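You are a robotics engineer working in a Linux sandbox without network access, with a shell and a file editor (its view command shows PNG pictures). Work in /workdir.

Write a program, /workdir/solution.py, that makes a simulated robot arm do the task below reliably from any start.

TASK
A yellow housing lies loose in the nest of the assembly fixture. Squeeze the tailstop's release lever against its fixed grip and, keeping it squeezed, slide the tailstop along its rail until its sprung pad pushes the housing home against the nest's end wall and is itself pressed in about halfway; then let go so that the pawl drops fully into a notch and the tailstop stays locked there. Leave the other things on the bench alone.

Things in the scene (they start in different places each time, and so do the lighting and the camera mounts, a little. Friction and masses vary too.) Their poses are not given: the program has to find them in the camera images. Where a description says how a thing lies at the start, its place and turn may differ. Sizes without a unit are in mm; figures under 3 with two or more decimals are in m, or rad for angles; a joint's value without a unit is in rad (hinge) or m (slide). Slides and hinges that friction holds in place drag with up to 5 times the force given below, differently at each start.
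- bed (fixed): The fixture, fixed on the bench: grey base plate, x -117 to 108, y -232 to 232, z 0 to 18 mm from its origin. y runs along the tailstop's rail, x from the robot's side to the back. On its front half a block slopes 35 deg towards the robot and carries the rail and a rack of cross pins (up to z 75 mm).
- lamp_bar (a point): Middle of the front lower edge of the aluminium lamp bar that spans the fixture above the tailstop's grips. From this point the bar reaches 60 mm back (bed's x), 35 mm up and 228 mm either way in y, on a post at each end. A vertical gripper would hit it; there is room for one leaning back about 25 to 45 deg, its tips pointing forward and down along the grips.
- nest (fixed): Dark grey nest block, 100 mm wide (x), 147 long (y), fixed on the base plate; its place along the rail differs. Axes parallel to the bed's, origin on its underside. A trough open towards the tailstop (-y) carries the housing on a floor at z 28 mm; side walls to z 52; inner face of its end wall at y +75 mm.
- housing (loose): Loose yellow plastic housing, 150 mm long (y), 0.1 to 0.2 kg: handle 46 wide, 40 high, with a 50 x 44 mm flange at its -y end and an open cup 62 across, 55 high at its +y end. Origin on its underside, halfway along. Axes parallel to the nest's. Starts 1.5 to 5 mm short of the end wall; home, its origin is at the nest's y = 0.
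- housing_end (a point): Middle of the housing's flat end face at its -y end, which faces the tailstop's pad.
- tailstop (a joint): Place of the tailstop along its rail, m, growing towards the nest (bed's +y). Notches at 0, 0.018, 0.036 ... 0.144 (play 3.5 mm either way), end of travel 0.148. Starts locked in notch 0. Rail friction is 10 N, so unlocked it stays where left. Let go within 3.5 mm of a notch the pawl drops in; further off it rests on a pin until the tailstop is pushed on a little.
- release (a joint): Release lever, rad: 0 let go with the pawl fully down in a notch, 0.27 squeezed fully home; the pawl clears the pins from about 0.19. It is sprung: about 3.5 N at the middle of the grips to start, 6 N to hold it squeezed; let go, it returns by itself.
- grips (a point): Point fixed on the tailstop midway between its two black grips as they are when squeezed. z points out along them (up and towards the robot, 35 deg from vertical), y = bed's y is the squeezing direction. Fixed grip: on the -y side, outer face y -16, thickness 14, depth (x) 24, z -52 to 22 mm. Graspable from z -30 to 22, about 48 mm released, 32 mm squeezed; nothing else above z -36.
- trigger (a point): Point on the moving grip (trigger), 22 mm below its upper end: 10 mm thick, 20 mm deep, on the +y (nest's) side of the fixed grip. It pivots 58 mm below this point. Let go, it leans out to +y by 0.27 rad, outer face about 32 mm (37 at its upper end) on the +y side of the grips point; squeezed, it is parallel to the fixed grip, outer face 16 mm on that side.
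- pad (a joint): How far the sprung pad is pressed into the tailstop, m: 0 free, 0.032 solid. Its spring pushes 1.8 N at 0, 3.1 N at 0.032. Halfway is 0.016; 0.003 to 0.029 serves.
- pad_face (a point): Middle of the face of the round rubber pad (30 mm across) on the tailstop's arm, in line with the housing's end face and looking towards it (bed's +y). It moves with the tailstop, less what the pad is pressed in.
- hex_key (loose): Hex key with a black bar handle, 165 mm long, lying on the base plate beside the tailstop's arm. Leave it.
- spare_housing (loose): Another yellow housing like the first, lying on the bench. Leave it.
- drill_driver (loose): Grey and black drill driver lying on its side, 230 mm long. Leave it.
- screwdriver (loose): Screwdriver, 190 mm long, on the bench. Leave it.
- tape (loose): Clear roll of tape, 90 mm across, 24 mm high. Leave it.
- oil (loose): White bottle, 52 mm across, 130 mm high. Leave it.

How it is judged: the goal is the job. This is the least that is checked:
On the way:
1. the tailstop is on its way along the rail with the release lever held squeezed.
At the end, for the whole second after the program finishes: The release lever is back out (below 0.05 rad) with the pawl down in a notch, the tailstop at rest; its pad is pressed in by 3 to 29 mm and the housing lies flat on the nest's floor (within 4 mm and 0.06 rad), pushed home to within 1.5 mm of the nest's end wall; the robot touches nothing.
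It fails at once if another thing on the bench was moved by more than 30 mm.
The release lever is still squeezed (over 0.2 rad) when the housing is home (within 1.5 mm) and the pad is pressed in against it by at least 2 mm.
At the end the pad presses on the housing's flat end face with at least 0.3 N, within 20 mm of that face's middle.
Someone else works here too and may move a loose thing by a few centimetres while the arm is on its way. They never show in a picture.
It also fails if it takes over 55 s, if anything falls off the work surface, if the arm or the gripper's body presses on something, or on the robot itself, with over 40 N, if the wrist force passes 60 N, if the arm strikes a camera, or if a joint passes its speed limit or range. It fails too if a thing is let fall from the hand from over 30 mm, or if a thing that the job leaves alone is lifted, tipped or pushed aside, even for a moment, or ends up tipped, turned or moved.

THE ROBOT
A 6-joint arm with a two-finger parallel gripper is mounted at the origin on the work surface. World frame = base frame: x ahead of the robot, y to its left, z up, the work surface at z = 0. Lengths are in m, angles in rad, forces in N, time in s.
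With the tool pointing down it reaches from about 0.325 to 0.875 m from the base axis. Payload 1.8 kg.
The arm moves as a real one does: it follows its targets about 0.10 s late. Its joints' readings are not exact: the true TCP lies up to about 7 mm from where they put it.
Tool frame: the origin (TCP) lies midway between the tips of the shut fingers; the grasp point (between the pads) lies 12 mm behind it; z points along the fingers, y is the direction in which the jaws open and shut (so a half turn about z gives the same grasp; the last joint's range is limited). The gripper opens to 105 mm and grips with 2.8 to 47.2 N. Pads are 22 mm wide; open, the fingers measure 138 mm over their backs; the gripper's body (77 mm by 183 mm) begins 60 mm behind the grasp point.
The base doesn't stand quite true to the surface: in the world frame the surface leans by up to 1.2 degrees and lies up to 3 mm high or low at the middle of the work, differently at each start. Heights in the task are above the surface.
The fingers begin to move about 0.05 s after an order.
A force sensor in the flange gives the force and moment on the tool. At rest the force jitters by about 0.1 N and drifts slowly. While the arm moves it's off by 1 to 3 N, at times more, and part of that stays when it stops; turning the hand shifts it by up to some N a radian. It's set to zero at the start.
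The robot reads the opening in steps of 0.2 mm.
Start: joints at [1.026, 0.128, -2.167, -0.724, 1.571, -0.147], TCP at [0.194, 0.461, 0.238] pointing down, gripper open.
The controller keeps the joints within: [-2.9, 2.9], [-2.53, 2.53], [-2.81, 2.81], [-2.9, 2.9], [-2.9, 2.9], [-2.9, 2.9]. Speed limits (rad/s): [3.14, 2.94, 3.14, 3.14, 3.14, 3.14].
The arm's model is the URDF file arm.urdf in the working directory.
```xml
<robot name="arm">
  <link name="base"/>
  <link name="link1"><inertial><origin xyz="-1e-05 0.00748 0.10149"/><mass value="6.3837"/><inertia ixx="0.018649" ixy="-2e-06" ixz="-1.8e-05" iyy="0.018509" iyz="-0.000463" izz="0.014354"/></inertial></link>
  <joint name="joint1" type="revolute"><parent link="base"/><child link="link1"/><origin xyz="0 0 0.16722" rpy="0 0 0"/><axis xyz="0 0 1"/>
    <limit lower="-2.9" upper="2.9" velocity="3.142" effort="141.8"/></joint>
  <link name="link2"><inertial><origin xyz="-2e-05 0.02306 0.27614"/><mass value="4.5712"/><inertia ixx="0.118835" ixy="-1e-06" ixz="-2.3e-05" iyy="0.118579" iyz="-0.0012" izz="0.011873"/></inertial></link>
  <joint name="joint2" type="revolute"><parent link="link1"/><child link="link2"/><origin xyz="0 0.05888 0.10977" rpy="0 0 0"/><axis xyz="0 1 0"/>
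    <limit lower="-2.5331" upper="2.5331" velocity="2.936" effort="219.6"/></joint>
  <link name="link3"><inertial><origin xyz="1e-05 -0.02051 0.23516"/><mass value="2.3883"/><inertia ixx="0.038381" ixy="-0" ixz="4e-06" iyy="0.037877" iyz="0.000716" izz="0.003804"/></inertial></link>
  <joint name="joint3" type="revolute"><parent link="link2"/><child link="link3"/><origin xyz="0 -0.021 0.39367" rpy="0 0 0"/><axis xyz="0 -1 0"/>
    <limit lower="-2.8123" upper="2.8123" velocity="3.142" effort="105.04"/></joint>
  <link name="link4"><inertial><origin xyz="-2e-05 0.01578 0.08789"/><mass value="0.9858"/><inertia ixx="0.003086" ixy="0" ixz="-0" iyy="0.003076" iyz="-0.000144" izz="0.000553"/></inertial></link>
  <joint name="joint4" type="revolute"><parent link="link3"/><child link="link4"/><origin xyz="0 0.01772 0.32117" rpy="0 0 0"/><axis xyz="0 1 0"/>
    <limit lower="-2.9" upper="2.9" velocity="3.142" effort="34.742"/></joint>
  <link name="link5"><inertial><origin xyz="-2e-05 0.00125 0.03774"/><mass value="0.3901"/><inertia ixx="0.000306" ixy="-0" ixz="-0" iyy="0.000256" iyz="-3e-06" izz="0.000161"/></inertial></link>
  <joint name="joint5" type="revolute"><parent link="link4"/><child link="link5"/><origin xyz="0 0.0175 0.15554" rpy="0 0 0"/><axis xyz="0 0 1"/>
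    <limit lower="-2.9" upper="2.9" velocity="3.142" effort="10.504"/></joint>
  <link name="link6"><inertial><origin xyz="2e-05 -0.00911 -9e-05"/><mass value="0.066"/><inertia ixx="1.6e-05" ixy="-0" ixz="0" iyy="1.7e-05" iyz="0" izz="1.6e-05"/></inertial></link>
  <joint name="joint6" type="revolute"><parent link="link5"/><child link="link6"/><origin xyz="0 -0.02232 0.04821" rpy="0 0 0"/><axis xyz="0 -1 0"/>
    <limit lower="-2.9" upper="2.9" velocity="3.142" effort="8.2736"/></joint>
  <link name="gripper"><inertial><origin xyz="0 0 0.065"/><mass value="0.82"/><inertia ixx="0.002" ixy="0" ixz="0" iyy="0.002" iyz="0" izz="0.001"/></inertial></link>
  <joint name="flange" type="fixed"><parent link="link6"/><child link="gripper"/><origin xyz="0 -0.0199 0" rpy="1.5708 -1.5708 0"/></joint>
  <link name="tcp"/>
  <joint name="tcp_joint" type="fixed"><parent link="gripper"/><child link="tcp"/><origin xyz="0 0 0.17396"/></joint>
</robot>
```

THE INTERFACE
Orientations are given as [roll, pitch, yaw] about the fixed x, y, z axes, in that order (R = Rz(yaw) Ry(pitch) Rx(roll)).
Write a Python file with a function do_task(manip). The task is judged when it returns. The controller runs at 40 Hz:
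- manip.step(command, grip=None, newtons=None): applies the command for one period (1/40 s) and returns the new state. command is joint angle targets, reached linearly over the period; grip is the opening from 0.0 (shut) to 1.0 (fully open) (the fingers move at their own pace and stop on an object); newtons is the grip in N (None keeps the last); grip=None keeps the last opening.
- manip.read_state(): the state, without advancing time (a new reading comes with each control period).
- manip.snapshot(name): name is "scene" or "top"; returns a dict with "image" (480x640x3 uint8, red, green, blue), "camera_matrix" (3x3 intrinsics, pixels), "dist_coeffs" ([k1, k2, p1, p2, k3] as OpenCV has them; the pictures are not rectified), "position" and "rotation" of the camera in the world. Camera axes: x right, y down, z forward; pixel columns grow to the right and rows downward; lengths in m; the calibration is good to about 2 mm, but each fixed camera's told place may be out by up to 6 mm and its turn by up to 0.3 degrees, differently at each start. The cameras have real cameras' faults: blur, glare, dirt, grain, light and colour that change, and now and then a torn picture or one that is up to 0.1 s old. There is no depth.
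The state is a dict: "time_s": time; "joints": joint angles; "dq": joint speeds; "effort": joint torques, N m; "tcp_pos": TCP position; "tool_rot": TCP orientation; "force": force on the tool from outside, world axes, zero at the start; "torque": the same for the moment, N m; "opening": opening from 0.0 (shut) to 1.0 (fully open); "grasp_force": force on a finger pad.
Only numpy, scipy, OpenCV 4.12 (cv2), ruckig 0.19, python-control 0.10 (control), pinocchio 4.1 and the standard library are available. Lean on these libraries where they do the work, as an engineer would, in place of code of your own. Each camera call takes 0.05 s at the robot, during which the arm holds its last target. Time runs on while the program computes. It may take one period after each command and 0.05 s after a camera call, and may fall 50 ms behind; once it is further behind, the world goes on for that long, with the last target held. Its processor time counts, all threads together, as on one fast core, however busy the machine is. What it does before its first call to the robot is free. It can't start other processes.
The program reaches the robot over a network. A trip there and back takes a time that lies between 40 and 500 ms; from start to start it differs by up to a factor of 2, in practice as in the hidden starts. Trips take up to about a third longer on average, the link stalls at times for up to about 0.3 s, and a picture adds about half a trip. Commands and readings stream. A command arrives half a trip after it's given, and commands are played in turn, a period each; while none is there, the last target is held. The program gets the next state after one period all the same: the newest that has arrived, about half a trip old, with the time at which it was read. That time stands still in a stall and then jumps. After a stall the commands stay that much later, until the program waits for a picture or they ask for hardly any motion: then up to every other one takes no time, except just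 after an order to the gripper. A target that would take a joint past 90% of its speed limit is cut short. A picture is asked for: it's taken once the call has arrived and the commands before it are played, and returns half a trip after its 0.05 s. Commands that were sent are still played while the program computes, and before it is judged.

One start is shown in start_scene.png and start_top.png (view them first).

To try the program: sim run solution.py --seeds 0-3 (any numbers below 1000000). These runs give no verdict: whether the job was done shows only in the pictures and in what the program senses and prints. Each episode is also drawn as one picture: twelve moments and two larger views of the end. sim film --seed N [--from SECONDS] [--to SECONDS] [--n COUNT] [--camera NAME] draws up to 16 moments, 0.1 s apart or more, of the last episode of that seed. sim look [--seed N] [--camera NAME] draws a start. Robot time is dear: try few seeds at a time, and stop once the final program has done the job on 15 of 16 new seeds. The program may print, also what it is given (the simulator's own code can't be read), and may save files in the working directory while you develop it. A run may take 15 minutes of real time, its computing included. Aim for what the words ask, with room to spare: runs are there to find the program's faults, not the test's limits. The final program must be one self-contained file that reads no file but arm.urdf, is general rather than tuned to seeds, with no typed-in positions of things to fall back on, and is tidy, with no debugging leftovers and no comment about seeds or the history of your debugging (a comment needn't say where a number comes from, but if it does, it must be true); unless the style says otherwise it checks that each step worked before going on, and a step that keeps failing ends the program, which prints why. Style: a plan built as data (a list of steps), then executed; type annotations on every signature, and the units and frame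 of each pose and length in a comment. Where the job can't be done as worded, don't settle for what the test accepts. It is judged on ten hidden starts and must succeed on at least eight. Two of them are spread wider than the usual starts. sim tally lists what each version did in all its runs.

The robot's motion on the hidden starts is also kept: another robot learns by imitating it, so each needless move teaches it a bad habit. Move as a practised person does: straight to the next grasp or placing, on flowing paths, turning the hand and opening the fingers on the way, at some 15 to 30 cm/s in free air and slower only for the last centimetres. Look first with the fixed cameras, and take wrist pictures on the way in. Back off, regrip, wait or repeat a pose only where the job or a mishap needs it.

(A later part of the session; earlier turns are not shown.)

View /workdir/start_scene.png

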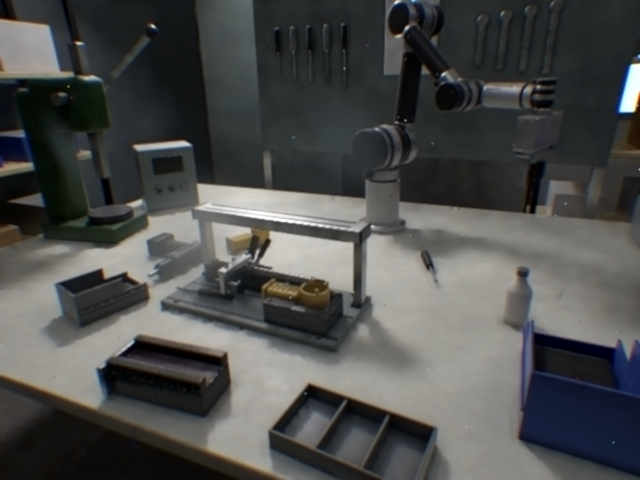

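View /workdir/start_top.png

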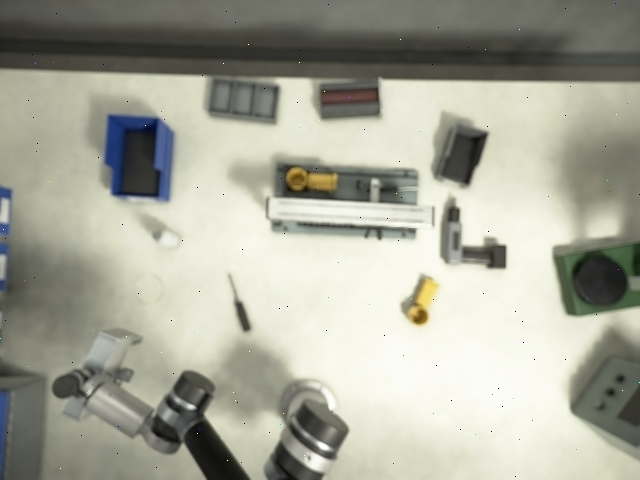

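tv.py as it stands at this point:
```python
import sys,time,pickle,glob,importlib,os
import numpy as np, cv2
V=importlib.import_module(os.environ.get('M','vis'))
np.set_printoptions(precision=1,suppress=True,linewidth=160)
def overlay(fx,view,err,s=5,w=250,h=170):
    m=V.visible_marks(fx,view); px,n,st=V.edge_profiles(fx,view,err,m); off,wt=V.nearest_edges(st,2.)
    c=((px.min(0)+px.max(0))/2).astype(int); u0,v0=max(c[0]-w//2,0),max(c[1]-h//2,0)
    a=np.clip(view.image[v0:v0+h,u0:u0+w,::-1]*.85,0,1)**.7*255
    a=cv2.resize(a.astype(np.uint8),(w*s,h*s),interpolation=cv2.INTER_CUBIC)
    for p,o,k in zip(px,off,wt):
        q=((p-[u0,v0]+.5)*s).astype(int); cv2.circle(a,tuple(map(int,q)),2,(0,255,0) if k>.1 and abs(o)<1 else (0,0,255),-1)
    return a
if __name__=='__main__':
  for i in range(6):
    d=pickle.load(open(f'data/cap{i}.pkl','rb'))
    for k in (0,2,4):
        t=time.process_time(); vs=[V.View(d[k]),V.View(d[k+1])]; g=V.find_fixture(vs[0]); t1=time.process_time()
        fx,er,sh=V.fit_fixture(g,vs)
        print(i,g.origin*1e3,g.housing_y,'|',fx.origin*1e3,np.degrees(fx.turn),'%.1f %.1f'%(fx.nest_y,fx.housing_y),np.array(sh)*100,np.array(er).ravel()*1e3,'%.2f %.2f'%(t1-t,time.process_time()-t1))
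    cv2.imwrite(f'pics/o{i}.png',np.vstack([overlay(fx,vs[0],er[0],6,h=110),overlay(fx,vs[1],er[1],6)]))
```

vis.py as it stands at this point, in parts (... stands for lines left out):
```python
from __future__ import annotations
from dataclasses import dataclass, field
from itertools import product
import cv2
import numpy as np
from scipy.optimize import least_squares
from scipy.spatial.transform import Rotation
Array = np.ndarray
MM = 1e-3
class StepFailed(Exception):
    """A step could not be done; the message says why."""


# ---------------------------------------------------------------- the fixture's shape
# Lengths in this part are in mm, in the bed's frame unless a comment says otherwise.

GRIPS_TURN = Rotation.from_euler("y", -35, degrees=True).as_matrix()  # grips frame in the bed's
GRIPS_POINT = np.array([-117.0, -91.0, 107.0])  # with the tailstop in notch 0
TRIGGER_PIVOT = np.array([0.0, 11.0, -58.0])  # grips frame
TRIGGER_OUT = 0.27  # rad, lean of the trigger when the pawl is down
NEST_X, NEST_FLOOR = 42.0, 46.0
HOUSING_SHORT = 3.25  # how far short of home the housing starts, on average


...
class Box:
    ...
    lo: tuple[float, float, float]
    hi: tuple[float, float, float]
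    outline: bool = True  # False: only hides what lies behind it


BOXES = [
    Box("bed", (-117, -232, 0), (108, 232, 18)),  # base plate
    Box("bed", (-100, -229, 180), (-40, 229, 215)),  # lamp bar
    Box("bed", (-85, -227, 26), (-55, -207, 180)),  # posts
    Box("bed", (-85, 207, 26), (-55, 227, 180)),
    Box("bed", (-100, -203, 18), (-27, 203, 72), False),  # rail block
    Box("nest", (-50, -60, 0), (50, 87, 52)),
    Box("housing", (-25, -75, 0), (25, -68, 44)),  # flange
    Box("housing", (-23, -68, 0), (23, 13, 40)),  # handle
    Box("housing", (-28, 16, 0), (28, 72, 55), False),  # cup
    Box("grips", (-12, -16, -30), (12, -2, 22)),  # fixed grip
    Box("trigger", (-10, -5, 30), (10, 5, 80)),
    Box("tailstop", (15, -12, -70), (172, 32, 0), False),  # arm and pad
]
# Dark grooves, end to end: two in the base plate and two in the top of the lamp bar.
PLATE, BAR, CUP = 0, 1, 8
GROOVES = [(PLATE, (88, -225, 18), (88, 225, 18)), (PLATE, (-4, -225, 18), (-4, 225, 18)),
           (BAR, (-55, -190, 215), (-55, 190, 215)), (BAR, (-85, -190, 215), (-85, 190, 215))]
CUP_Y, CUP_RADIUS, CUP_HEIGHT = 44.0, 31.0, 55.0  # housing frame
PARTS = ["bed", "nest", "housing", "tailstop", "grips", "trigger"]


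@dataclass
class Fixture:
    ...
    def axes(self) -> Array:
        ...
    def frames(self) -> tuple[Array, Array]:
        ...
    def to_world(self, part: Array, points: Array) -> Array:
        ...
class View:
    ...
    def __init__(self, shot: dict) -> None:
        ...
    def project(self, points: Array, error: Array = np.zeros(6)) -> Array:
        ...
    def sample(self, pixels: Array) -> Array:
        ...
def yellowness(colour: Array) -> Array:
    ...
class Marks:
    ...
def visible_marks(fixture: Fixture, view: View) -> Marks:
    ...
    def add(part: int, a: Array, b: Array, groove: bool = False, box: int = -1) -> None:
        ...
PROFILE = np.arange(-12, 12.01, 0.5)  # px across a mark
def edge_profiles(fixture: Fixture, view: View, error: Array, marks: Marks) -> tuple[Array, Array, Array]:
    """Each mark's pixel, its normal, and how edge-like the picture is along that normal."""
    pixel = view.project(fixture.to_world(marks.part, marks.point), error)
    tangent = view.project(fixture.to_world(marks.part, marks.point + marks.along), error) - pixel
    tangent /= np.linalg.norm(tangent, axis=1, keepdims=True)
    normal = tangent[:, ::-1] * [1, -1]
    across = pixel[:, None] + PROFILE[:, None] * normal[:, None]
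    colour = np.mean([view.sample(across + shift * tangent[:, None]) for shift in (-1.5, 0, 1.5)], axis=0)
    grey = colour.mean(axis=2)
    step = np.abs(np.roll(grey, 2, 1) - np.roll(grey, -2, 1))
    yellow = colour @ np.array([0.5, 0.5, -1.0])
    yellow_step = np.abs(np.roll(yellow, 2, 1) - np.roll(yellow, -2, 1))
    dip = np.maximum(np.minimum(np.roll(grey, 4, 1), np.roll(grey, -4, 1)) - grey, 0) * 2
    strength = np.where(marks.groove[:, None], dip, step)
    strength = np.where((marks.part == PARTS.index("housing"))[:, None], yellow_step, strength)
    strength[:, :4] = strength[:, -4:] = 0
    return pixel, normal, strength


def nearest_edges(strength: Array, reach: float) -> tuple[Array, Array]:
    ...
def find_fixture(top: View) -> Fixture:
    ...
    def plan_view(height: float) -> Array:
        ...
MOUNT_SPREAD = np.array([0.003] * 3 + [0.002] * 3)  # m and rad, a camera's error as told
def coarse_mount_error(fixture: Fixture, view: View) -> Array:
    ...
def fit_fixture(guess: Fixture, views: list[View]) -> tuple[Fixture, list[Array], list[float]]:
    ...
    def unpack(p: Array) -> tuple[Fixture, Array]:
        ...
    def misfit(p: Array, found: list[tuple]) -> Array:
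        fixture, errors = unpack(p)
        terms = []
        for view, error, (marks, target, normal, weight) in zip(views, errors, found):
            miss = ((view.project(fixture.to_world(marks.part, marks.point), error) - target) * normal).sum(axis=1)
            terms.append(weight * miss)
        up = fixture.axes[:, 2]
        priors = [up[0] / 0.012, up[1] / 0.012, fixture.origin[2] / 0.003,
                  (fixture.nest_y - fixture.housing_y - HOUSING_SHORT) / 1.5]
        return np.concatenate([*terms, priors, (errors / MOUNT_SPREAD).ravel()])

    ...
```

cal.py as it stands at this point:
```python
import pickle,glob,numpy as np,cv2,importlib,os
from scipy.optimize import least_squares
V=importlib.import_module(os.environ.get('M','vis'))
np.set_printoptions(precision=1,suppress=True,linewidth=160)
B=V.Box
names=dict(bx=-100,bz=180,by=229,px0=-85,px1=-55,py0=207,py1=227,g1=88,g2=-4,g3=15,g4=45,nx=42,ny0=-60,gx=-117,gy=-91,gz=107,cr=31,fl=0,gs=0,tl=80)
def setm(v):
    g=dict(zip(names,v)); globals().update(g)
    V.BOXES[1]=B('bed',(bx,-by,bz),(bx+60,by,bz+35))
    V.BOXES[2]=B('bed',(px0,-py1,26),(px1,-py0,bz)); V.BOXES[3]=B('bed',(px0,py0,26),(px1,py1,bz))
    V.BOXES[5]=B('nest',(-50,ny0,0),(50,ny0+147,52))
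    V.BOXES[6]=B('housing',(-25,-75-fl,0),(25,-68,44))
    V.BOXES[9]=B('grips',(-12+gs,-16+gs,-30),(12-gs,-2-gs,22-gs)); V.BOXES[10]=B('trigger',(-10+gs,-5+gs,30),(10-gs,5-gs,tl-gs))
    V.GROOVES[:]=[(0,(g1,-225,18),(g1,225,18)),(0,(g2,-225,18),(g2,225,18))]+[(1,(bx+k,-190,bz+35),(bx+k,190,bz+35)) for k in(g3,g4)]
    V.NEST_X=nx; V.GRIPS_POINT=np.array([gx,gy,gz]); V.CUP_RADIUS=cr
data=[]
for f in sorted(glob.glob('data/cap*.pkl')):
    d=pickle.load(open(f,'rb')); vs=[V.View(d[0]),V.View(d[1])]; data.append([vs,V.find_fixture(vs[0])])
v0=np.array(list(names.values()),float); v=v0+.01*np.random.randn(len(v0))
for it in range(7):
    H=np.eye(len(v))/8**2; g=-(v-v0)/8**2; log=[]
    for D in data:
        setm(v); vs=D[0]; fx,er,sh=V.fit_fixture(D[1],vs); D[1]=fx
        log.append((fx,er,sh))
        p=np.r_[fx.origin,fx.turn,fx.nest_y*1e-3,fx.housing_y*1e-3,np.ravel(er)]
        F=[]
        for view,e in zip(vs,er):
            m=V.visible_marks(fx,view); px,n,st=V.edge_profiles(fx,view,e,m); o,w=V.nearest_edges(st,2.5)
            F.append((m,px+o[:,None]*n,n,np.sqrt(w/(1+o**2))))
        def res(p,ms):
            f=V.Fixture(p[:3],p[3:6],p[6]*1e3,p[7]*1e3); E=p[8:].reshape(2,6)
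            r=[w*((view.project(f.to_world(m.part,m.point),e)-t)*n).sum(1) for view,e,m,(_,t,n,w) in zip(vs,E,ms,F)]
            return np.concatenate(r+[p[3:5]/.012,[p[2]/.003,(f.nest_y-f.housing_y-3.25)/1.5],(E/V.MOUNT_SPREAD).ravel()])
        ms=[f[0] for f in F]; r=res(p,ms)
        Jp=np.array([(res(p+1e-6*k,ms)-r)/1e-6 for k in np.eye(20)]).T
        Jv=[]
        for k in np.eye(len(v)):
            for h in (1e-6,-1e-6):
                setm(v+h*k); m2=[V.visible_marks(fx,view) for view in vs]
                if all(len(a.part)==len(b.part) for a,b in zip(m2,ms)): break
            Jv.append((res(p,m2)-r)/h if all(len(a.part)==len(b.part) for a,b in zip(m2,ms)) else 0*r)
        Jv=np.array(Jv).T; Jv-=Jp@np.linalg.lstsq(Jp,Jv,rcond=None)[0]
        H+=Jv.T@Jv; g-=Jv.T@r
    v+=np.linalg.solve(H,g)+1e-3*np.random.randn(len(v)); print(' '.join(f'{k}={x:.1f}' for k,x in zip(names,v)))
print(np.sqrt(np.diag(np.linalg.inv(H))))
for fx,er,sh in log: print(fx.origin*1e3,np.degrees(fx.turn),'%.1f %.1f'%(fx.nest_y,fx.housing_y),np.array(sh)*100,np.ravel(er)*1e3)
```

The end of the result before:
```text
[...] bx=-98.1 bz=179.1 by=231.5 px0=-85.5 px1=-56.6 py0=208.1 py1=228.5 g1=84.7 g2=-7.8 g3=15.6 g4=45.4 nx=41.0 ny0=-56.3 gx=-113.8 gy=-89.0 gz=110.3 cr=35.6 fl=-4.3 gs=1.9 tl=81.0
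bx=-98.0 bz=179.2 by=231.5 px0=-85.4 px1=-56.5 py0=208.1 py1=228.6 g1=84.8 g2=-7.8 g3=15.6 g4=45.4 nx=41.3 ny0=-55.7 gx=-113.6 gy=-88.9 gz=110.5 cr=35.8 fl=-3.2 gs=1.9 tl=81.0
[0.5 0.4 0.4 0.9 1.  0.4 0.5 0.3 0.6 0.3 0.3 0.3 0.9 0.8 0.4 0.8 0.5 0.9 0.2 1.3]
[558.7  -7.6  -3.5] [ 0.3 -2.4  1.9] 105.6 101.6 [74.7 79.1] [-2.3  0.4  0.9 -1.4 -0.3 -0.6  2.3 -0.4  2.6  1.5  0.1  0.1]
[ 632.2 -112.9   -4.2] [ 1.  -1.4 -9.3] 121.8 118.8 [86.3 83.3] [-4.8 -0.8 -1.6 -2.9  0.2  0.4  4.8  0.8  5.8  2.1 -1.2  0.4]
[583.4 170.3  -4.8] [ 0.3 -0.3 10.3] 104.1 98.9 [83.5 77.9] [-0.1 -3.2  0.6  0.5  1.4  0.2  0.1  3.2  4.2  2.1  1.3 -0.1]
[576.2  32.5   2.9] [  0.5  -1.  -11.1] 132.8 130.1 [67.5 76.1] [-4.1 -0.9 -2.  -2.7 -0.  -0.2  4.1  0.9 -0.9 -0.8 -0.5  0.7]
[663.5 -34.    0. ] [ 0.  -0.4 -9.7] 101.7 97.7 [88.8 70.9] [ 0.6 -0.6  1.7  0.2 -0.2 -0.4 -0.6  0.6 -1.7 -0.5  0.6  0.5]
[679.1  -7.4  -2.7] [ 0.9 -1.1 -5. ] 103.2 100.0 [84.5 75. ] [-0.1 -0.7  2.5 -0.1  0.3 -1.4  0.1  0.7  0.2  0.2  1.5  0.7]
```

```bash
cd /workdir; python3 - <<'E'
s=open('vis.py').read()
s=s.replace("""    grey = colour.mean(axis=2)
    step = np.abs(np.roll(grey, 2, 1) - np.roll(grey, -2, 1))
    yellow = colour @ np.array([0.5, 0.5, -1.0])
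""","""    light = colour ** 2.2  # blur acts on light, so edges are found there
    light /= (light[:, 16:-16].max(axis=(1, 2), keepdims=True) + 0.01) ** 0.55 * 1.6
    grey = light.mean(axis=2)
    step = np.abs(np.roll(grey, 2, 1) - np.roll(grey, -2, 1))
    yellow = light @ np.array([0.5, 0.5, -1.0])
""")
s=s.replace("[-117.0, -91.0, 107.0]","[-113.6, -89.0, 110.5]")
s=s.replace("(-100, -229, 180), (-40, 229, 215)","(-98, -231, 180), (-38, 231, 215)").replace("(-85, -227, 26), (-55, -207, 180)","(-85, -228, 26), (-56, -208, 180)").replace("(-85, 207, 26), (-55, 227, 180)","(-85, 208, 26), (-56, 228, 180)")
s=s.replace("(88, ","(85, ").replace("(-4, ","(-7, ").replace("(-55, -190","(-53, -190").replace("(-55, 190","(-53, 190").replace("(-85, -190","(-83, -190").replace("(-85, 190","(-83, 190")
open('vis.py','w').write(s)
s=open('cal.py').read()
s=s.replace("bx=-100,bz=180,by=229","bx=-98,bz=180,by=231").replace("g1=88,g2=-4","g1=85,g2=-7").replace("gx=-117,gy=-91,gz=107","gx=-113.6,gy=-89,gz=110.5").replace("ny0=-60,","").replace("(-50,ny0,0),(50,ny0+147,52)","(-50,-60,0),(50,87,52)")
s=s.replace("-75-fl,0","-75-(cr-31),0").replace("fl=0,","")
open('cal.py','w').write(s)
E
python3 cal.py; python3 tv.py | cut -c1-170
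```

View /workdir/pics/o0.png

```text
bx=-97.2 bz=180.3 by=231.4 px0=-85.0 px1=-55.6 py0=207.0 py1=228.2 g1=84.2 g2=-8.4 g3=15.7 g4=45.6 nx=42.4 gx=-113.4 gy=-88.8 gz=111.4 cr=30.5 gs=0.8 tl=80.5
bx=-97.1 bz=180.4 by=231.6 px0=-84.8 px1=-55.7 py0=206.9 py1=228.4 g1=84.1 g2=-9.0 g3=16.0 g4=45.9 nx=42.6 gx=-113.6 gy=-88.8 gz=111.6 cr=30.4 gs=0.9 tl=80.8
bx=-97.3 bz=180.4 by=231.6 px0=-84.8 px1=-55.9 py0=207.0 py1=228.5 g1=84.0 g2=-9.3 g3=16.1 g4=46.0 nx=42.3 gx=-113.8 gy=-88.8 gz=111.6 cr=30.3 gs=1.0 tl=80.8
bx=-97.1 bz=180.5 by=231.6 px0=-84.8 px1=-55.8 py0=206.9 py1=228.5 g1=84.1 g2=-9.5 g3=16.1 g4=46.1 nx=42.6 gx=-113.7 gy=-88.8 gz=111.8 cr=30.3 gs=1.0 tl=80.8
bx=-97.1 bz=180.5 by=231.6 px0=-84.7 px1=-55.8 py0=206.9 py1=228.5 g1=84.1 g2=-9.6 g3=16.2 g4=46.1 nx=42.7 gx=-113.7 gy=-88.8 gz=111.8 cr=30.3 gs=1.0 tl=80.8
bx=-97.3 bz=180.5 by=231.6 px0=-84.7 px1=-55.9 py0=206.9 py1=228.5 g1=84.0 g2=-9.7 g3=16.2 g4=46.1 nx=42.5 gx=-113.7 gy=-88.8 gz=111.8 cr=30.3 gs=1.0 tl=80.8
bx=-97.0 bz=180.6 by=231.6 px0=-84.7 px1=-55.7 py0=206.9 py1=228.5 g1=84.1 g2=-9.7 g3=16.2 g4=46.1 nx=42.9 gx=-113.6 gy=-88.8 gz=111.9 cr=30.3 gs=1.0 tl=80.8
[0.6 0.4 0.4 1.  1.  0.5 0.5 0.4 0.8 0.3 0.3 0.4 0.8 0.4 0.8 0.2 0.2 1.3]
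[560.3  -7.1  -3.3] [ 0.2 -2.9  2. ] 109.4 105.9 [68.5 82.7] [-1.   0.7  0.6 -1.4 -0.3 -0.4  1.  -0.7  2.7  1.4 -0.  -0. ]
[ 633.4 -112.2   -2.8] [ 0.9 -1.8 -9.3] 126.3 123.6 [79.9 82.9] [-3.5 -0.7 -3.6 -2.7  0.2  0.5  3.5  0.7  6.5  2.5 -1.   0.3]
[584.8 170.2  -3.9] [ 0.4 -0.9 10.2] 108.6 105.0 [72.  79.9] [ 1.1 -2.9 -1.   0.6  1.7  0.4 -1.1  2.9  4.9  2.3  1.3 -0.4]
[577.7  32.7   3.2] [  0.5  -1.4 -11.2] 138.7 135.8 [55.3 78.7] [-3.1 -0.7 -2.  -2.1 -0.1 -0.3  3.1  0.7 -1.2 -0.5 -0.2  0.6]
[663.8 -33.9   0.9] [-0.1 -0.9 -9.6] 106.5 102.6 [78.3 74.4] [ 1.3 -0.3 -0.1  0.2 -0.3 -0.6 -1.3  0.3 -0.8  0.   0.9  0.5]
[680.1  -7.4  -1.7] [ 0.8 -1.6 -5. ] 108.3 107.2 [74.8 74.7] [ 1.1 -0.6  1.1  0.1  0.4 -1.1 -1.1  0.6  0.7  0.5  1.5  0.5]
0 [551. -18.   0.] 113.0 | [559.3  -7.3  -3.7] [ 0.1 -2.4  2.1] 109.3 105.9 [71.7 83.6] [-1.9  0.6  1.1 -1.1 -0.1 -0.5  1.9 -0.6  2.5  1.5  0.  -0.3] 0.40 0.70
0 [551. -18.   0.] 114.0 | [559.4  -7.3  -3.3] [ 0.1 -2.4  2.1] 109.1 105.8 [72.5 82.8] [-1.8  0.7  0.5 -1.2 -0.  -0.5  1.8 -0.7  2.8  1.6  0.  -0.4] 0.40 0.68
0 [551. -18.   0.] 113.0 | [559.5  -7.4  -3.5] [ 0.1 -2.4  2.1] 109.2 106.0 [73.8 83.3] [-1.9  0.7  0.9 -1.2 -0.2 -0.5  1.9 -0.7  2.6  1.5 -0.  -0.3] 0.37 0.63
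1 [ 635. -116.    0.] 125.0 | [ 632.2 -112.8   -3. ] [ 0.8 -1.3 -9.3] 126.2 123.5 [75.9 84.7] [-4.4 -0.9 -3.9 -2.8  0.5  0.4  4.4  0.9  6.9  2.5 -1.   0.1] 0.39 0.60
1 [ 635. -116.    0.] 126.0 | [ 632.2 -112.7   -3.2] [ 0.8 -1.2 -9.3] 126.0 123.6 [78.6 84.4] [-4.4 -0.9 -3.5 -2.6  0.4  0.3  4.4  0.9  6.7  2.6 -0.9  0.2] 0.42 0.66
1 [ 635. -116.    0.] 126.0 | [ 632.3 -112.7   -3. ] [ 0.8 -1.3 -9.3] 126.1 123.4 [77.9 84. ] [-4.3 -0.9 -3.8 -2.8  0.3  0.3  4.3  0.9  6.8  2.6 -0.9  0.3] 0.36 0.66
2 [579. 171.   0.] 106.0 | [584.6 170.1  -3.9] [ 0.3 -0.5 10.3] 108.7 105.1 [73.3 78. ] [ 0.3 -3.  -0.8  0.9  1.7  0.2 -0.3  3.   4.7  2.6  1.4 -0.5] 0.38 0.72
2 [579. 171.   0.] 106.0 | [584.8 170.2  -3.5] [ 0.4 -0.6 10.3] 108.6 105.0 [71.3 79.1] [ 0.4 -2.9 -1.4  0.8  1.9  0.2 -0.4  2.9  4.9  2.5  1.4 -0.7] 0.40 0.66
2 [579. 171.   0.] 106.0 | [584.9 170.2  -3.6] [ 0.4 -0.6 10.3] 108.5 105.0 [72.  79.6] [ 0.4 -2.9 -1.3  0.7  1.9  0.3 -0.4  2.9  4.9  2.5  1.3 -0.7] 0.36 0.63
3 [586.  38.   0.] 137.0 | [576.2  32.3   2.7] [  0.4  -0.8 -11.2] 138.4 135.3 [59.1 78.3] [-3.9 -0.7 -2.  -2.2  0.1 -0.3  3.9  0.7 -0.8 -0.5 -0.3  0.4] 0.37 0.76
3 [586.  38.   0.] 137.0 | [576.2  32.3   2.8] [  0.5  -0.8 -11.2] 138.4 135.3 [57.9 81.4] [-3.9 -0.7 -2.  -2.2  0.2 -0.3  3.9  0.7 -0.8 -0.6 -0.2  0.4] 0.35 0.81
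3 [586.  38.   0.] 137.0 | [576.3  32.3   2.9] [  0.5  -0.8 -11.2] 138.5 135.3 [59.  80.7] [-3.9 -0.7 -2.1 -2.1  0.2 -0.3  3.9  0.7 -0.8 -0.5 -0.3  0.3] 0.41 0.64
4 [663. -32.   0.] 102.0 | [663.  -34.1   0.8] [-0.1 -0.4 -9.6] 106.4 102.7 [76.3 73.7] [ 0.6 -0.4 -0.2  0.2 -0.1 -0.9 -0.6  0.4 -0.6  0.1  1.1  0.4] 0.37 0.68
4 [663. -32.   0.] 102.0 | [662.9 -34.1   0.7] [-0.1 -0.4 -9.6] 106.4 102.6 [75.9 73.7] [ 0.5 -0.4 -0.1  0.2 -0.1 -1.  -0.5  0.4 -0.6  0.1  1.2  0.4] 0.47 0.64
4 [663. -32.   0.] 102.0 | [663.2 -34.1   0.8] [-0.1 -0.4 -9.6] 106.4 102.8 [77.4 73.4] [ 0.6 -0.4  0.   0.3 -0.1 -0.8 -0.6  0.4 -0.8  0.   1.   0.4] 0.37 0.66
5 [677. -11.   0.] 108.0 | [679.2  -7.9  -2.1] [ 0.8 -1.1 -5. ] 108.3 107.0 [76.3 73. ] [ 0.3 -0.8  1.   0.   0.7 -0.8 -0.3  0.8  1.1  0.6  1.2  0.2] 0.40 0.67
5 [677. -11.   0.] 108.0 | [679.3  -8.   -2. ] [ 0.8 -1.1 -5. ] 108.3 107.2 [75.8 73.7] [ 0.4 -0.8  1.   0.   0.7 -0.7 -0.4  0.8  1.1  0.6  1.1  0.2] 0.33 0.81
5 [677. -11.   0.] 108.0 | [679.6  -7.9  -1.9] [ 0.7 -1.1 -5. ] 108.3 107.1 [75.4 73.6] [ 0.6 -0.8  0.9  0.1  0.7 -0.6 -0.6  0.8  1.   0.6  1.   0.1] 0.32 0.60
```

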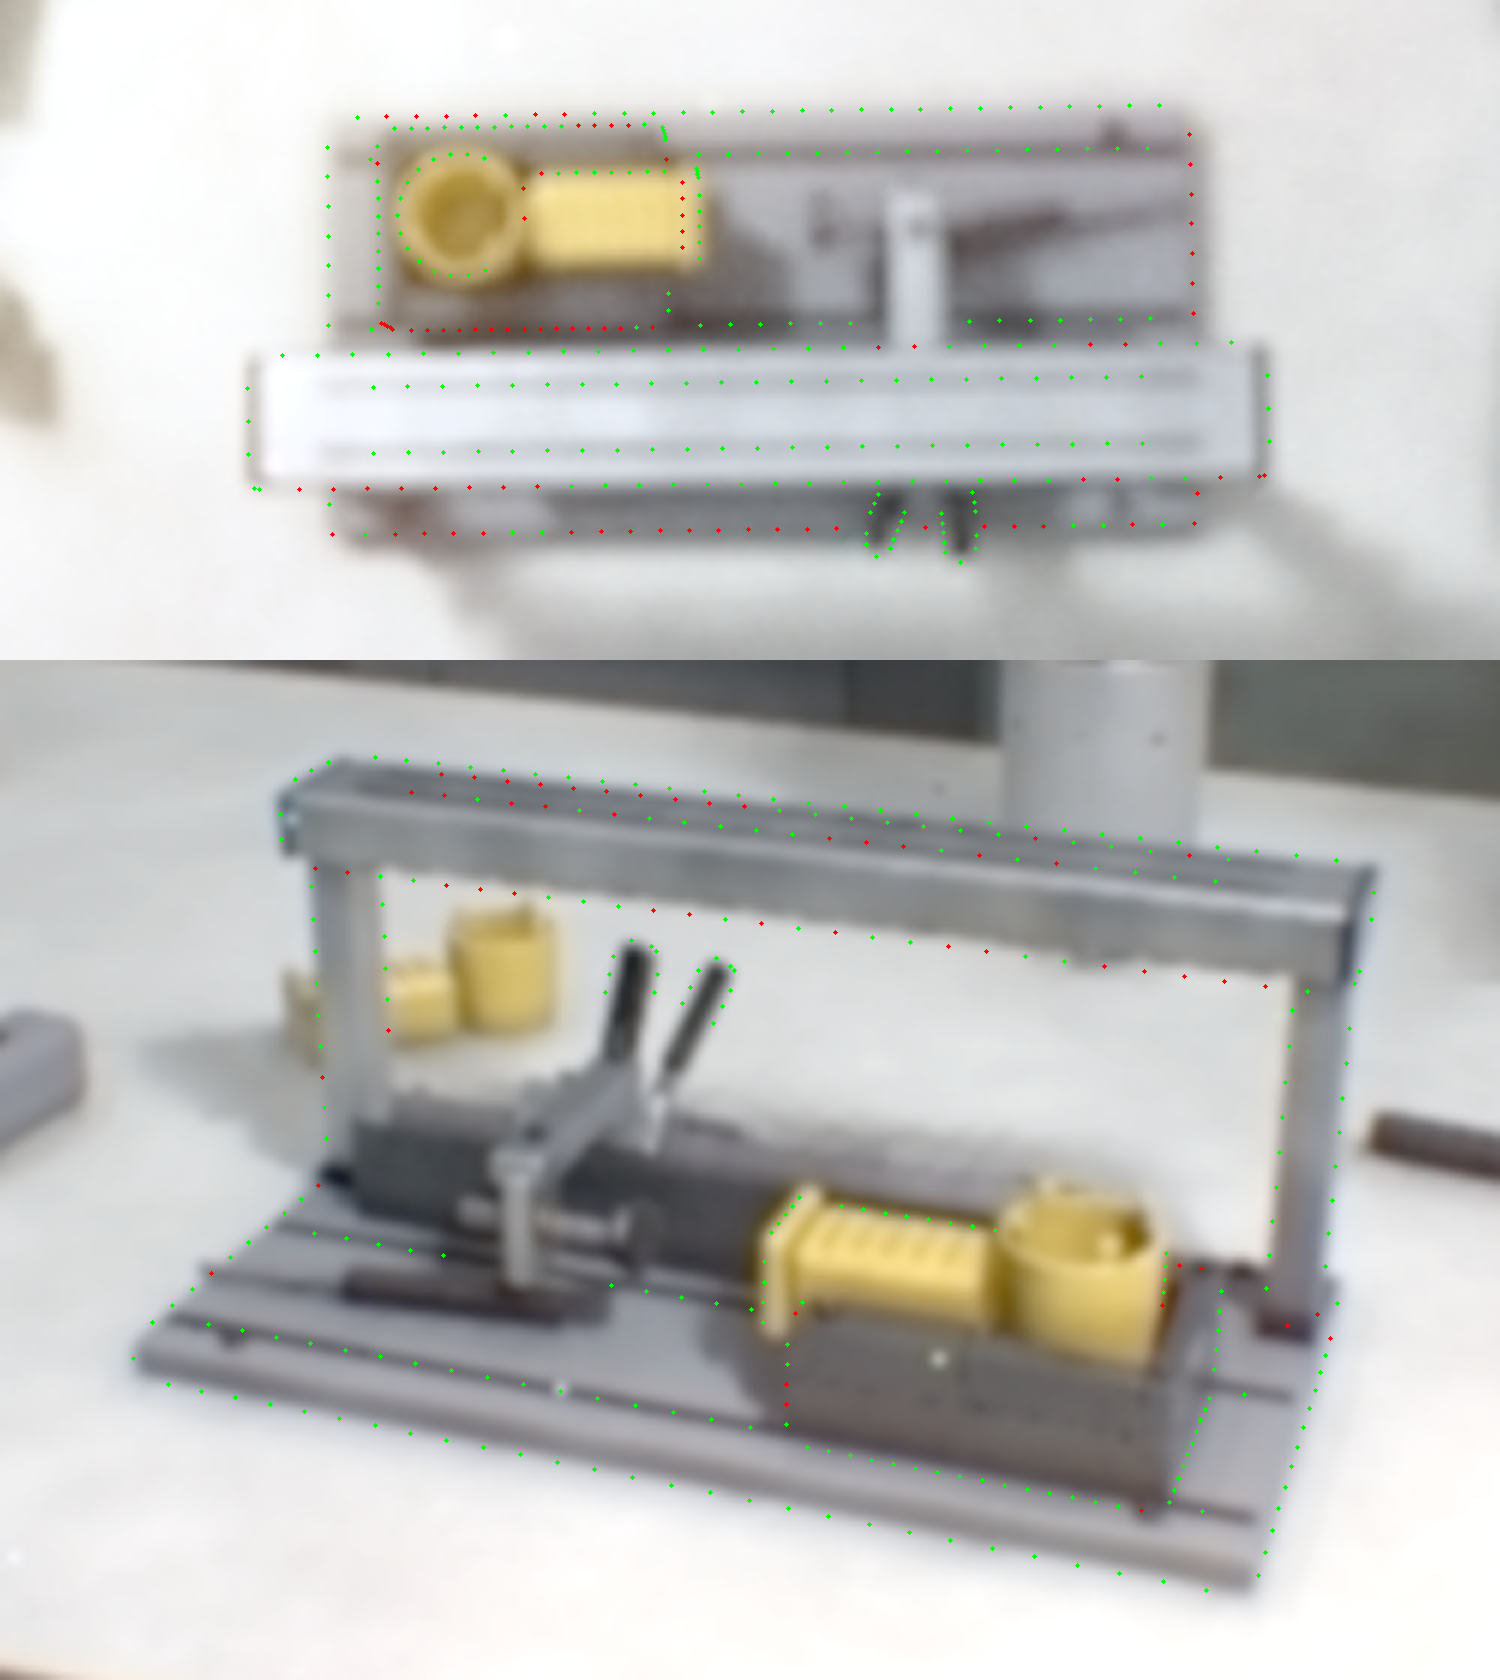

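```bash
cd /workdir; cat > kin.py <<'E'
import numpy as np, pinocchio as pin
from scipy.spatial.transform import Rotation as Ro
np.set_printoptions(precision=2,suppress=True,linewidth=160)
m=pin.buildModelFromUrdf('arm.urdf'); d=m.createData(); f=m.getFrameId('tcp')
def ik(T,q):
    for i in range(300):
        pin.framesForwardKinematics(m,d,q); e=pin.log6(d.oMf[f].inverse()*T).vector
        J=pin.computeFrameJacobian(m,d,q,f); q=q+.3*J.T@np.linalg.solve(J@J.T+1e-4*np.eye(6),e)
    return q
for gx in (.40,.44,.5,.57,.62):
  for back in (0,.06):
    R=Ro.from_euler('y',-35,degrees=True).as_matrix()@np.diag([1,-1,-1]); p=np.array([gx,-.1,.11])-R[:,2]*(back-.012)
    a=ik(pin.SE3(R,p),np.array([0,.9,-2.3,-2.2,1.57,0])); w=d.oMi[4].translation.copy()
    b=ik(pin.SE3(R@np.diag([-1,-1,1]),p),np.array([0,.6,-1.5,1.9,-1.57,0]))
    print(gx,back,a,w,b,d.oMi[4].translation)
E
python3 kin.py
```

```text
0.4 0 [-0.59  1.4  -2.76 -3.11  1.89 -0.5 ] [ 0.13 -0.02  0.17] [-0.59  0.62 -1.69  1.87 -1.89 -0.5 ] [ 0.42 -0.21  0.38]
0.4 0.06 [-0.66  1.52 -2.98 -3.43  1.93 -0.57] [ 0.1  -0.    0.23] [-0.66  0.49 -1.75  1.96 -1.93 -0.57] [ 0.38 -0.22  0.43]
0.44 0 [-0.52  1.22 -2.65 -2.85  1.86 -0.44] [ 0.16 -0.03  0.17] [-0.52  0.69 -1.54  1.93 -1.86 -0.44] [ 0.47 -0.2   0.38]
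0.44 0.06 [-0.58  1.15 -2.83 -2.94  1.89 -0.49] [ 0.13 -0.02  0.22] [-0.58  0.56 -1.62  2.01 -1.89 -0.49] [ 0.43 -0.21  0.43]
0.5 0 [-0.44  1.08 -2.48 -2.56  1.82 -0.37] [ 0.22 -0.04  0.17] [-0.44  0.81 -1.3   2.04 -1.82 -0.37] [ 0.53 -0.19  0.39]
0.5 0.06 [-0.48  0.94 -2.64 -2.56  1.84 -0.41] [ 0.19 -0.04  0.22] [-0.48  0.67 -1.39  2.1  -1.84 -0.41] [ 0.49 -0.2   0.43]
0.57 0 [-0.38  1.02 -2.27 -2.3   1.78 -0.31] [ 0.29 -0.05  0.17] [-0.38  0.98 -0.94  2.22 -1.78 -0.31] [ 0.61 -0.18  0.39]
0.57 0.06 [-0.41  0.86 -2.42 -2.28  1.8  -0.34] [ 0.25 -0.05  0.22] [-0.41  0.83 -1.07  2.24 -1.8  -0.34] [ 0.57 -0.18  0.44]
0.62 0 [-0.34  1.01 -2.12 -2.14  1.76 -0.28] [ 0.34 -0.06  0.16] [-0.34  1.15 -0.56  2.41 -1.76 -0.28] [ 0.66 -0.17  0.39]
0.62 0.06 [-0.36  0.85 -2.27 -2.13  1.78 -0.3 ] [ 0.3  -0.06  0.21] [-0.36  0.98 -0.77  2.38 -1.78 -0.3 ] [ 0.62 -0.18  0.44]
```

```bash
cd /workdir; cat > mot.py <<'E'


# ---------------------------------------------------------------- moving
# From here on lengths are in m, angles in rad, forces in N and poses in the world frame,
# unless a comment says otherwise.

PERIOD = 1 / 40  # s
FULL_OPENING = 0.105
JOINT_ROOM = np.array([2.8, 2.4, 2.72, 2.6, 2.8, 2.8])  # range used; keeps the wrist off the forearm
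AIR_SPEED, NEAR_SPEED, JOINT_SPEED = 0.28, 0.05, 1.7  # m/s, m/s, rad/s
MODEL = pin.buildModelFromUrdf("arm.urdf")
DATA = MODEL.createData()
TCP = MODEL.getFrameId("tcp")


def tcp_pose(joints: Array) -> pin.SE3:
    pin.framesForwardKinematics(MODEL, DATA, joints)
    return DATA.oMf[TCP].copy()


def solve_pose(pose: pin.SE3, seed: Array) -> Array:
    """Joint angles near seed that put the TCP at pose."""
    joints = seed.copy()
    for _ in range(80):
        error = pin.log6(tcp_pose(joints).actInv(pose)).vector
        if np.abs(error).max() < 1e-6:
            return joints
        jacobian = pin.computeFrameJacobian(MODEL, DATA, joints, TCP)
        move = jacobian.T @ np.linalg.solve(jacobian @ jacobian.T + 1e-5 * np.eye(6), error)
        joints += move / max(1.0, np.abs(move).max() / 0.3)
    raise StepFailed("a pose is out of the arm's reach")


def solve_place(place: Array, seed: Array) -> Array:
    """Joint angles that put the TCP at place, with the last link's pitch and the hand's joints as in seed."""
    free = np.array([[1, 0, 0, 0, 0, 0], [0, 1, 0, -1, 0, 0], [0, 0, 1, 1, 0, 0]], float).T
    joints = seed.copy()
    for _ in range(40):
        error = place - tcp_pose(joints).translation
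        if np.abs(error).max() < 1e-6:
            return joints
        jacobian = pin.computeFrameJacobian(MODEL, DATA, joints, TCP, pin.LOCAL_WORLD_ALIGNED)[:3] @ free
        move = free @ np.linalg.solve(jacobian, error)
        joints += move / max(1.0, np.abs(move).max() / 0.3)
    raise StepFailed("the way in is out of the arm's reach")


def ramp(distance: float, speed: float, acceleration: float) -> Array:
    """A jerk-limited run from 0 to distance, from rest to rest: one value a period."""
    wish, run = ruckig.InputParameter(1), ruckig.Trajectory(1)
    wish.target_position = [distance]
    wish.max_velocity, wish.max_acceleration, wish.max_jerk = [speed], [acceleration], [6 * acceleration]
    ruckig.Ruckig(1).calculate(wish, run)
    times = PERIOD * np.arange(1, np.ceil(run.duration / PERIOD) + 1)
    return np.array([run.at_time(min(t, run.duration))[0][0] for t in times])


def timed(path: Array, speeds: Array) -> Array:
    """Joint targets, one a period, along a joint path with a TCP speed (m/s) for each of its points."""
    places = np.array([tcp_pose(joints).translation for joints in path])
    by_tcp = np.linalg.norm(np.diff(places, axis=0), axis=1) / speeds[1:]
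    by_joints = np.abs(np.diff(path, axis=0)).max(axis=1) / JOINT_SPEED
    clock = np.r_[0, np.cumsum((by_tcp ** 4 + by_joints ** 4) ** 0.25)]  # s at full pace
    return CubicSpline(clock, path)(ramp(clock[-1], 1.0, 2.5))


def smoothstep(x: Array) -> Array:
    x = np.clip(x, 0, 1)
    return x * x * (3 - 2 * x)


def way_in(start: Array, goal: Array, run_in: float) -> Array:
    """Joint targets for one sweep from start to goal that ends with run_in straight along the fingers."""
    end = tcp_pose(goal)
    fingers = end.rotation[:, 2]
    backs = np.linspace(0, run_in, 16)
    straight = [goal]
    for back in backs[1:]:
        straight.insert(0, solve_pose(pin.SE3(end.rotation, end.translation - back * fingers), straight[0]))
    first, gate = tcp_pose(start).translation, end.translation - run_in * fingers
    rise = np.array([0, 0, 0.10 if start[4] * goal[4] < 0 else 0.02])  # a wrist turning over needs more height
    corners = np.array([first, first + 0.35 * (gate - first) * [1, 1, 0] + rise, gate - 0.11 * fingers, gate])
    shares = np.linspace(0, 1, 60)[1:-1]
    places = BPoly(corners[:, None], [0, 1])(shares)
    sweep = [solve_place(place, start + turned * (straight[0] - start))
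             for place, turned in zip(places, smoothstep(shares / 0.92))]
    to_go = np.r_[np.linalg.norm(np.vstack([first, places]) - gate, axis=1) + run_in, backs[::-1]]
    speeds = np.minimum(AIR_SPEED, np.sqrt(NEAR_SPEED ** 2 + 2 * 0.25 * np.maximum(to_go - 0.02, 0)))
    return timed(np.vstack([start, *sweep, *straight]), speeds)
E
cat > probe_tail.py <<'E'


import pickle, os, time
def do_task(manip):
    np.set_printoptions(precision=2,suppress=True,linewidth=160)
    s=manip.read_state(); q0=s['joints'].copy()
    shots=[manip.snapshot('top'),manip.snapshot('scene')]
    vs=[View(x) for x in shots]; fx,er,sh=fit_fixture(find_fixture(vs[0]),vs)
    tag='%d'%round(fx.origin[0]*1e3)+'_%d'%round(fx.origin[1]*1e3)
    print(tag,fx,sh,manip.read_state()['time_s'])
    G=fx.frames()[1][4]; A=fx.axes; R=A@Rotation.from_euler('y',-37,degrees=True).as_matrix()@np.diag([1,-1,-1])
    p=G+R[:,2]*.010; Y=A[:,1]
    try:
        goal=solve_pose(pin.SE3(R,p),np.array([-.3,1,-2.3,-2.3,1.7,-.3])); tr=way_in(q0,goal,.05); assert (np.abs(tr)<JOINT_ROOM).all()
    except Exception:
        R=R@np.diag([-1,-1,1]); goal=solve_pose(pin.SE3(R,p),np.array([-.3,.7,-1.5,1.9,-1.7,-.3])); tr=way_in(q0,goal,.05)
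    print(goal,len(tr)/40)
    log=[]; S={'q':goal}
    def tick(ph,q=None,g=None,n=None):
        if q is not None: S['q']=q
        s=manip.step(S['q'],g,n); S['s']=s
        log.append(dict(s,ph=ph,q=S['q'],cmd=tcp_pose(S['q']).translation)); return s
    def hold(ph,k,g=None,n=None):
        for i in range(k): s=tick(ph,None,g,n)
        return s
    def go(ph,d,v):
        for x in ramp(d,v,.3): tick(ph,solve_pose(pin.SE3(R,p+x*Y),S['q']))
        p[:]+=d*Y
    for q in tr: tick('in',q)
    f0=hold('settle',24)['force']
    s=hold('close',70,0.,6.)
    for k in range(2):
        w=s['opening']*.105; fy=(s['force']-f0)@Y; print('w',w,'fy',fy,s['grasp_force'])
        go('centre',np.sign(fy)*max(w-.032,0)/2,.02); s=hold('centre',24)
    s=hold('tight',24,0.,40.)
    n=round((fx.nest_y-75+31+16)/18); print('notch',n)
    go('slide',n*.018,.06); f1=hold('stop',24)['force']
    log0=len(log); x=0
    while x<.03:
        x+=.008/40; s=tick('probe',solve_pose(pin.SE3(R,p+x*Y),S['q']))
        if len(log)==log0+30: f1=s['force']
        if len(log)>log0+30 and (s['force']-f1)@Y<-8: break
    p+=x*Y; hold('solid',16); go('back',-x-.003,.02); hold('back',20); go('fwd',.003,.02); hold('fwd',20)
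    for g in np.linspace(.3,.9,60): tick('open',None,g)
    hold('opened',30); shots+=[manip.snapshot('top'),manip.snapshot('scene')]
    for x in ramp(.1,.2,.6): tick('out',solve_pose(pin.SE3(R,p-x*R[:,2]),S['q']))
    hold('out',10); shots+=[manip.snapshot('top'),manip.snapshot('scene')]
    pickle.dump(dict(log=log,shots=shots,A=A,G=G,nest=fx.nest_y),open(f'data/run_{tag}.pkl','wb'))
E
sed -i 's/^import numpy as np$/import numpy as np\nimport pinocchio as pin\nimport ruckig\nfrom scipy.interpolate import BPoly, CubicSpline/; s/up\[0\] \/ 0.012, up\[1\] \/ 0.012/up[0] \/ 0.006, up[1] \/ 0.008/' vis.py
cat vis.py mot.py probe_tail.py > probe.py
cat > tp.py <<'E'
from probe import *
np.set_printoptions(precision=2,suppress=True,linewidth=160)
q0=np.array([1.026, 0.128, -2.167, -0.724, 1.571, -0.147])
R0=Rotation.from_euler('y',-37,degrees=True).as_matrix()@np.diag([1,-1,-1])
for gx,R,sd in((.55,R0,[-.3,1,-2.3,-2.3,1.7,-.3]),(.45,R0@np.diag([-1,-1,1]),[-.3,.7,-1.5,1.9,-1.7,-.3])):
    tr=way_in(q0,solve_pose(pin.SE3(R,np.array([gx,-.1,.1])),np.array(sd)),.05)
    for i in range(0,len(tr)-1,8):
        T=tcp_pose(tr[i]); w=[DATA.oMi[k].translation.copy() for k in(4,6)]
        print(i/40,tr[i],T.translation,'v %.2f dq %.2f'%(np.linalg.norm(tcp_pose(tr[i+1]).translation-T.translation)*40,abs(tr[i+1]-tr[i]).max()*40),T.rotation[:,2],*w)
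E
python3 tp.py
```

```text
0.0 [ 1.03  0.13 -2.17 -0.72  1.57 -0.15] [0.19 0.46 0.24] v 0.00 dq 0.01 [-0. -0. -1.] [0.1  0.28 0.45] [0.19 0.46 0.43]
0.2 [ 1.01  0.12 -2.18 -0.72  1.57 -0.15] [0.2  0.45 0.24] v 0.11 dq 0.20 [-0.  0. -1.] [0.1  0.27 0.46] [0.2  0.45 0.43]
0.4 [ 0.95  0.06 -2.24 -0.73  1.57 -0.15] [0.21 0.42 0.24] v 0.24 dq 0.49 [ 0.    0.01 -1.  ] [0.11 0.25 0.46] [0.21 0.42 0.44]
0.6 [ 0.83 -0.02 -2.33 -0.78  1.58 -0.16] [0.24 0.38 0.24] v 0.28 dq 0.63 [ 0.01  0.03 -1.  ] [0.11 0.21 0.45] [0.24 0.37 0.44]
0.8 [ 0.7  -0.09 -2.43 -0.84  1.6  -0.17] [0.26 0.33 0.24] v 0.28 dq 0.71 [ 0.03  0.07 -1.  ] [0.11 0.17 0.45] [0.26 0.31 0.44]
1.0 [ 0.55 -0.14 -2.53 -0.94  1.62 -0.19] [0.29 0.28 0.24] v 0.28 dq 0.77 [ 0.08  0.11 -0.99] [0.11 0.13 0.43] [0.27 0.26 0.44]
1.2 [ 0.4  -0.17 -2.62 -1.06  1.65 -0.21] [0.31 0.23 0.24] v 0.28 dq 0.80 [ 0.13  0.14 -0.98] [0.11 0.11 0.42] [0.29 0.2  0.43]
1.4 [ 0.24 -0.14 -2.7  -1.23  1.67 -0.23] [0.34 0.18 0.24] v 0.27 dq 1.01 [ 0.21  0.16 -0.97] [0.11 0.08 0.4 ] [0.3  0.15 0.43]
1.6 [ 0.08 -0.04 -2.77 -1.46  1.7  -0.25] [0.36 0.13 0.23] v 0.26 dq 1.27 [ 0.28  0.15 -0.95] [0.11 0.07 0.38] [0.31 0.1  0.42]
1.8 [-0.05  0.12 -2.81 -1.73  1.73 -0.27] [0.38 0.09 0.23] v 0.24 dq 1.40 [ 0.36  0.14 -0.92] [0.12 0.05 0.35] [0.31 0.06 0.41]
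2.0 [-0.16  0.32 -2.83 -2.01  1.75 -0.29] [0.41 0.05 0.22] v 0.24 dq 1.38 [ 0.43  0.11 -0.9 ] [0.13 0.04 0.33] [0.32 0.02 0.39]
2.2 [-0.27  0.54 -2.81 -2.26  1.78 -0.32] [0.43 0.   0.21] v 0.27 dq 1.09 [ 0.5   0.08 -0.87] [0.14 0.02 0.3 ] [ 0.33 -0.01  0.38]
2.4 [-0.36  0.72 -2.74 -2.43  1.8  -0.34] [ 0.46 -0.04  0.19] v 0.25 dq 0.71 [ 0.55  0.04 -0.83] [ 0.17 -0.    0.27] [ 0.35 -0.05  0.36]
2.6 [-0.42  0.83 -2.64 -2.49  1.82 -0.35] [ 0.48 -0.08  0.18] v 0.21 dq 0.51 [ 0.59  0.01 -0.81] [ 0.19 -0.02  0.24] [ 0.37 -0.08  0.33]
2.8 [-0.44  0.91 -2.54 -2.48  1.83 -0.35] [ 0.51 -0.1   0.16] v 0.16 dq 0.44 [ 0.6 -0.  -0.8] [ 0.22 -0.04  0.21] [ 0.39 -0.1   0.31]
3.0 [-0.43  0.97 -2.47 -2.47  1.82 -0.35] [ 0.52 -0.1   0.13] v 0.11 dq 0.30 [ 0.6 -0.  -0.8] [ 0.23 -0.05  0.19] [ 0.41 -0.1   0.29]
3.2 [-0.42  1.01 -2.42 -2.46  1.82 -0.34] [ 0.53 -0.1   0.12] v 0.06 dq 0.17 [ 0.6 -0.  -0.8] [ 0.24 -0.05  0.18] [ 0.42 -0.1   0.28]
3.4 [-0.41  1.04 -2.39 -2.46  1.81 -0.34] [ 0.54 -0.1   0.11] v 0.05 dq 0.14 [ 0.6 -0.  -0.8] [ 0.25 -0.05  0.17] [ 0.42 -0.1   0.27]
3.6 [-0.41  1.06 -2.36 -2.46  1.81 -0.33] [ 0.55 -0.1   0.1 ] v 0.04 dq 0.10 [ 0.6 -0.  -0.8] [ 0.26 -0.05  0.16] [ 0.43 -0.1   0.26]
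3.8 [-0.4   1.07 -2.35 -2.45  1.81 -0.33] [ 0.55 -0.1   0.1 ] v 0.01 dq 0.03 [ 0.6 -0.  -0.8] [ 0.26 -0.05  0.16] [ 0.43 -0.1   0.26]
0.0 [ 1.03  0.13 -2.17 -0.72  1.57 -0.15] [0.19 0.46 0.24] v 0.00 dq 0.01 [-0. -0. -1.] [0.1  0.28 0.45] [0.19 0.46 0.43]
0.2 [ 1.02  0.11 -2.17 -0.71  1.57 -0.15] [0.2  0.45 0.24] v 0.11 dq 0.24 [ 0. -0. -1.] [0.1  0.27 0.46] [0.2  0.45 0.44]
0.4 [ 0.98  0.04 -2.18 -0.62  1.53 -0.15] [0.21 0.43 0.25] v 0.24 dq 0.86 [ 0.02 -0.05 -1.  ] [0.11 0.26 0.48] [0.2  0.43 0.45]
0.6 [ 0.96 -0.03 -2.14 -0.41  1.39 -0.16] [0.22 0.38 0.27] v 0.26 dq 1.21 [ 0.07 -0.21 -0.97] [0.11 0.25 0.51] [0.21 0.42 0.46]
0.8 [ 0.97 -0.04 -2.08 -0.17  1.16 -0.19] [0.24 0.33 0.27] v 0.25 dq 1.28 [ 0.17 -0.45 -0.88] [0.11 0.26 0.52] [0.21 0.42 0.44]
1.0 [ 1.   -0.02 -2.06  0.03  0.9  -0.21] [0.26 0.28 0.28] v 0.24 dq 1.41 [ 0.32 -0.65 -0.68] [0.1  0.26 0.52] [0.19 0.41 0.41]
1.2 [ 1.02 -0.01 -2.12  0.17  0.61 -0.24] [0.27 0.24 0.28] v 0.23 dq 1.48 [ 0.5  -0.75 -0.43] [0.09 0.26 0.5 ] [0.17 0.38 0.36]
1.4 [ 1.   -0.02 -2.23  0.29  0.31 -0.27] [0.28 0.2  0.27] v 0.22 dq 1.52 [ 0.67 -0.72 -0.18] [0.09 0.24 0.48] [0.15 0.34 0.31]
1.6 [ 0.93 -0.05 -2.34  0.44 -0.   -0.3 ] [0.3  0.16 0.27] v 0.21 dq 1.54 [ 0.8 -0.6  0. ] [0.09 0.21 0.46] [0.14 0.27 0.27]
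1.8 [ 0.78 -0.09 -2.4   0.65 -0.31 -0.33] [0.31 0.12 0.26] v 0.21 dq 1.55 [ 0.88 -0.47  0.05] [0.1  0.18 0.45] [0.14 0.21 0.25]
2.0 [ 0.56 -0.12 -2.38  0.94 -0.62 -0.35] [0.32 0.08 0.25] v 0.21 dq 1.56 [ 0.92 -0.38 -0.03] [0.14 0.15 0.46] [0.14 0.15 0.26]
2.2 [ 0.29 -0.1  -2.28  1.25 -0.93 -0.38] [0.33 0.04 0.24] v 0.21 dq 1.55 [ 0.91 -0.35 -0.22] [0.2  0.12 0.49] [0.16 0.11 0.29]
2.4 [ 0.01 -0.01 -2.12  1.54 -1.24 -0.41] [0.35 0.   0.23] v 0.22 dq 1.53 [ 0.83 -0.32 -0.46] [0.27 0.06 0.51] [0.19 0.07 0.32]
2.6 [-0.27  0.15 -1.95  1.78 -1.54 -0.44] [ 0.36 -0.03  0.21] v 0.22 dq 1.41 [ 0.71 -0.23 -0.67] [ 0.34 -0.04  0.51] [0.23 0.01 0.34]
2.8 [-0.49  0.34 -1.79  1.94 -1.79 -0.46] [ 0.38 -0.07  0.19] v 0.22 dq 0.95 [ 0.62 -0.09 -0.78] [ 0.38 -0.14  0.48] [ 0.26 -0.05  0.34]
3.0 [-0.58  0.48 -1.68  1.98 -1.9  -0.48] [ 0.4  -0.09  0.16] v 0.17 dq 0.45 [ 0.6  -0.01 -0.8 ] [ 0.41 -0.2   0.45] [ 0.29 -0.09  0.32]
3.2 [-0.57  0.56 -1.64  1.95 -1.9  -0.48] [ 0.42 -0.1   0.14] v 0.13 dq 0.29 [ 0.6 -0.  -0.8] [ 0.42 -0.21  0.42] [ 0.3 -0.1  0.3]
3.4 [-0.55  0.61 -1.61  1.92 -1.89 -0.46] [ 0.43 -0.1   0.12] v 0.08 dq 0.18 [ 0.6  0.  -0.8] [ 0.44 -0.2   0.41] [ 0.32 -0.1   0.28]
3.6 [-0.54  0.63 -1.59  1.91 -1.89 -0.45] [ 0.44 -0.1   0.11] v 0.05 dq 0.12 [ 0.6 -0.  -0.8] [ 0.45 -0.2   0.4 ] [ 0.32 -0.1   0.27]
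3.8 [-0.53  0.66 -1.58  1.9  -1.88 -0.44] [ 0.45 -0.1   0.11] v 0.04 dq 0.10 [ 0.6 -0.  -0.8] [ 0.45 -0.2   0.39] [ 0.33 -0.1   0.26]
4.0 [-0.52  0.67 -1.57  1.89 -1.88 -0.43] [ 0.45 -0.1   0.1 ] v 0.02 dq 0.04 [ 0.6 -0.  -0.8] [ 0.46 -0.2   0.39] [ 0.33 -0.1   0.26]
4.2 [-0.52  0.68 -1.57  1.89 -1.88 -0.43] [ 0.45 -0.1   0.1 ] v 0.00 dq 0.00 [ 0.6 -0.  -0.8] [ 0.46 -0.2   0.38] [ 0.33 -0.1   0.25]
```

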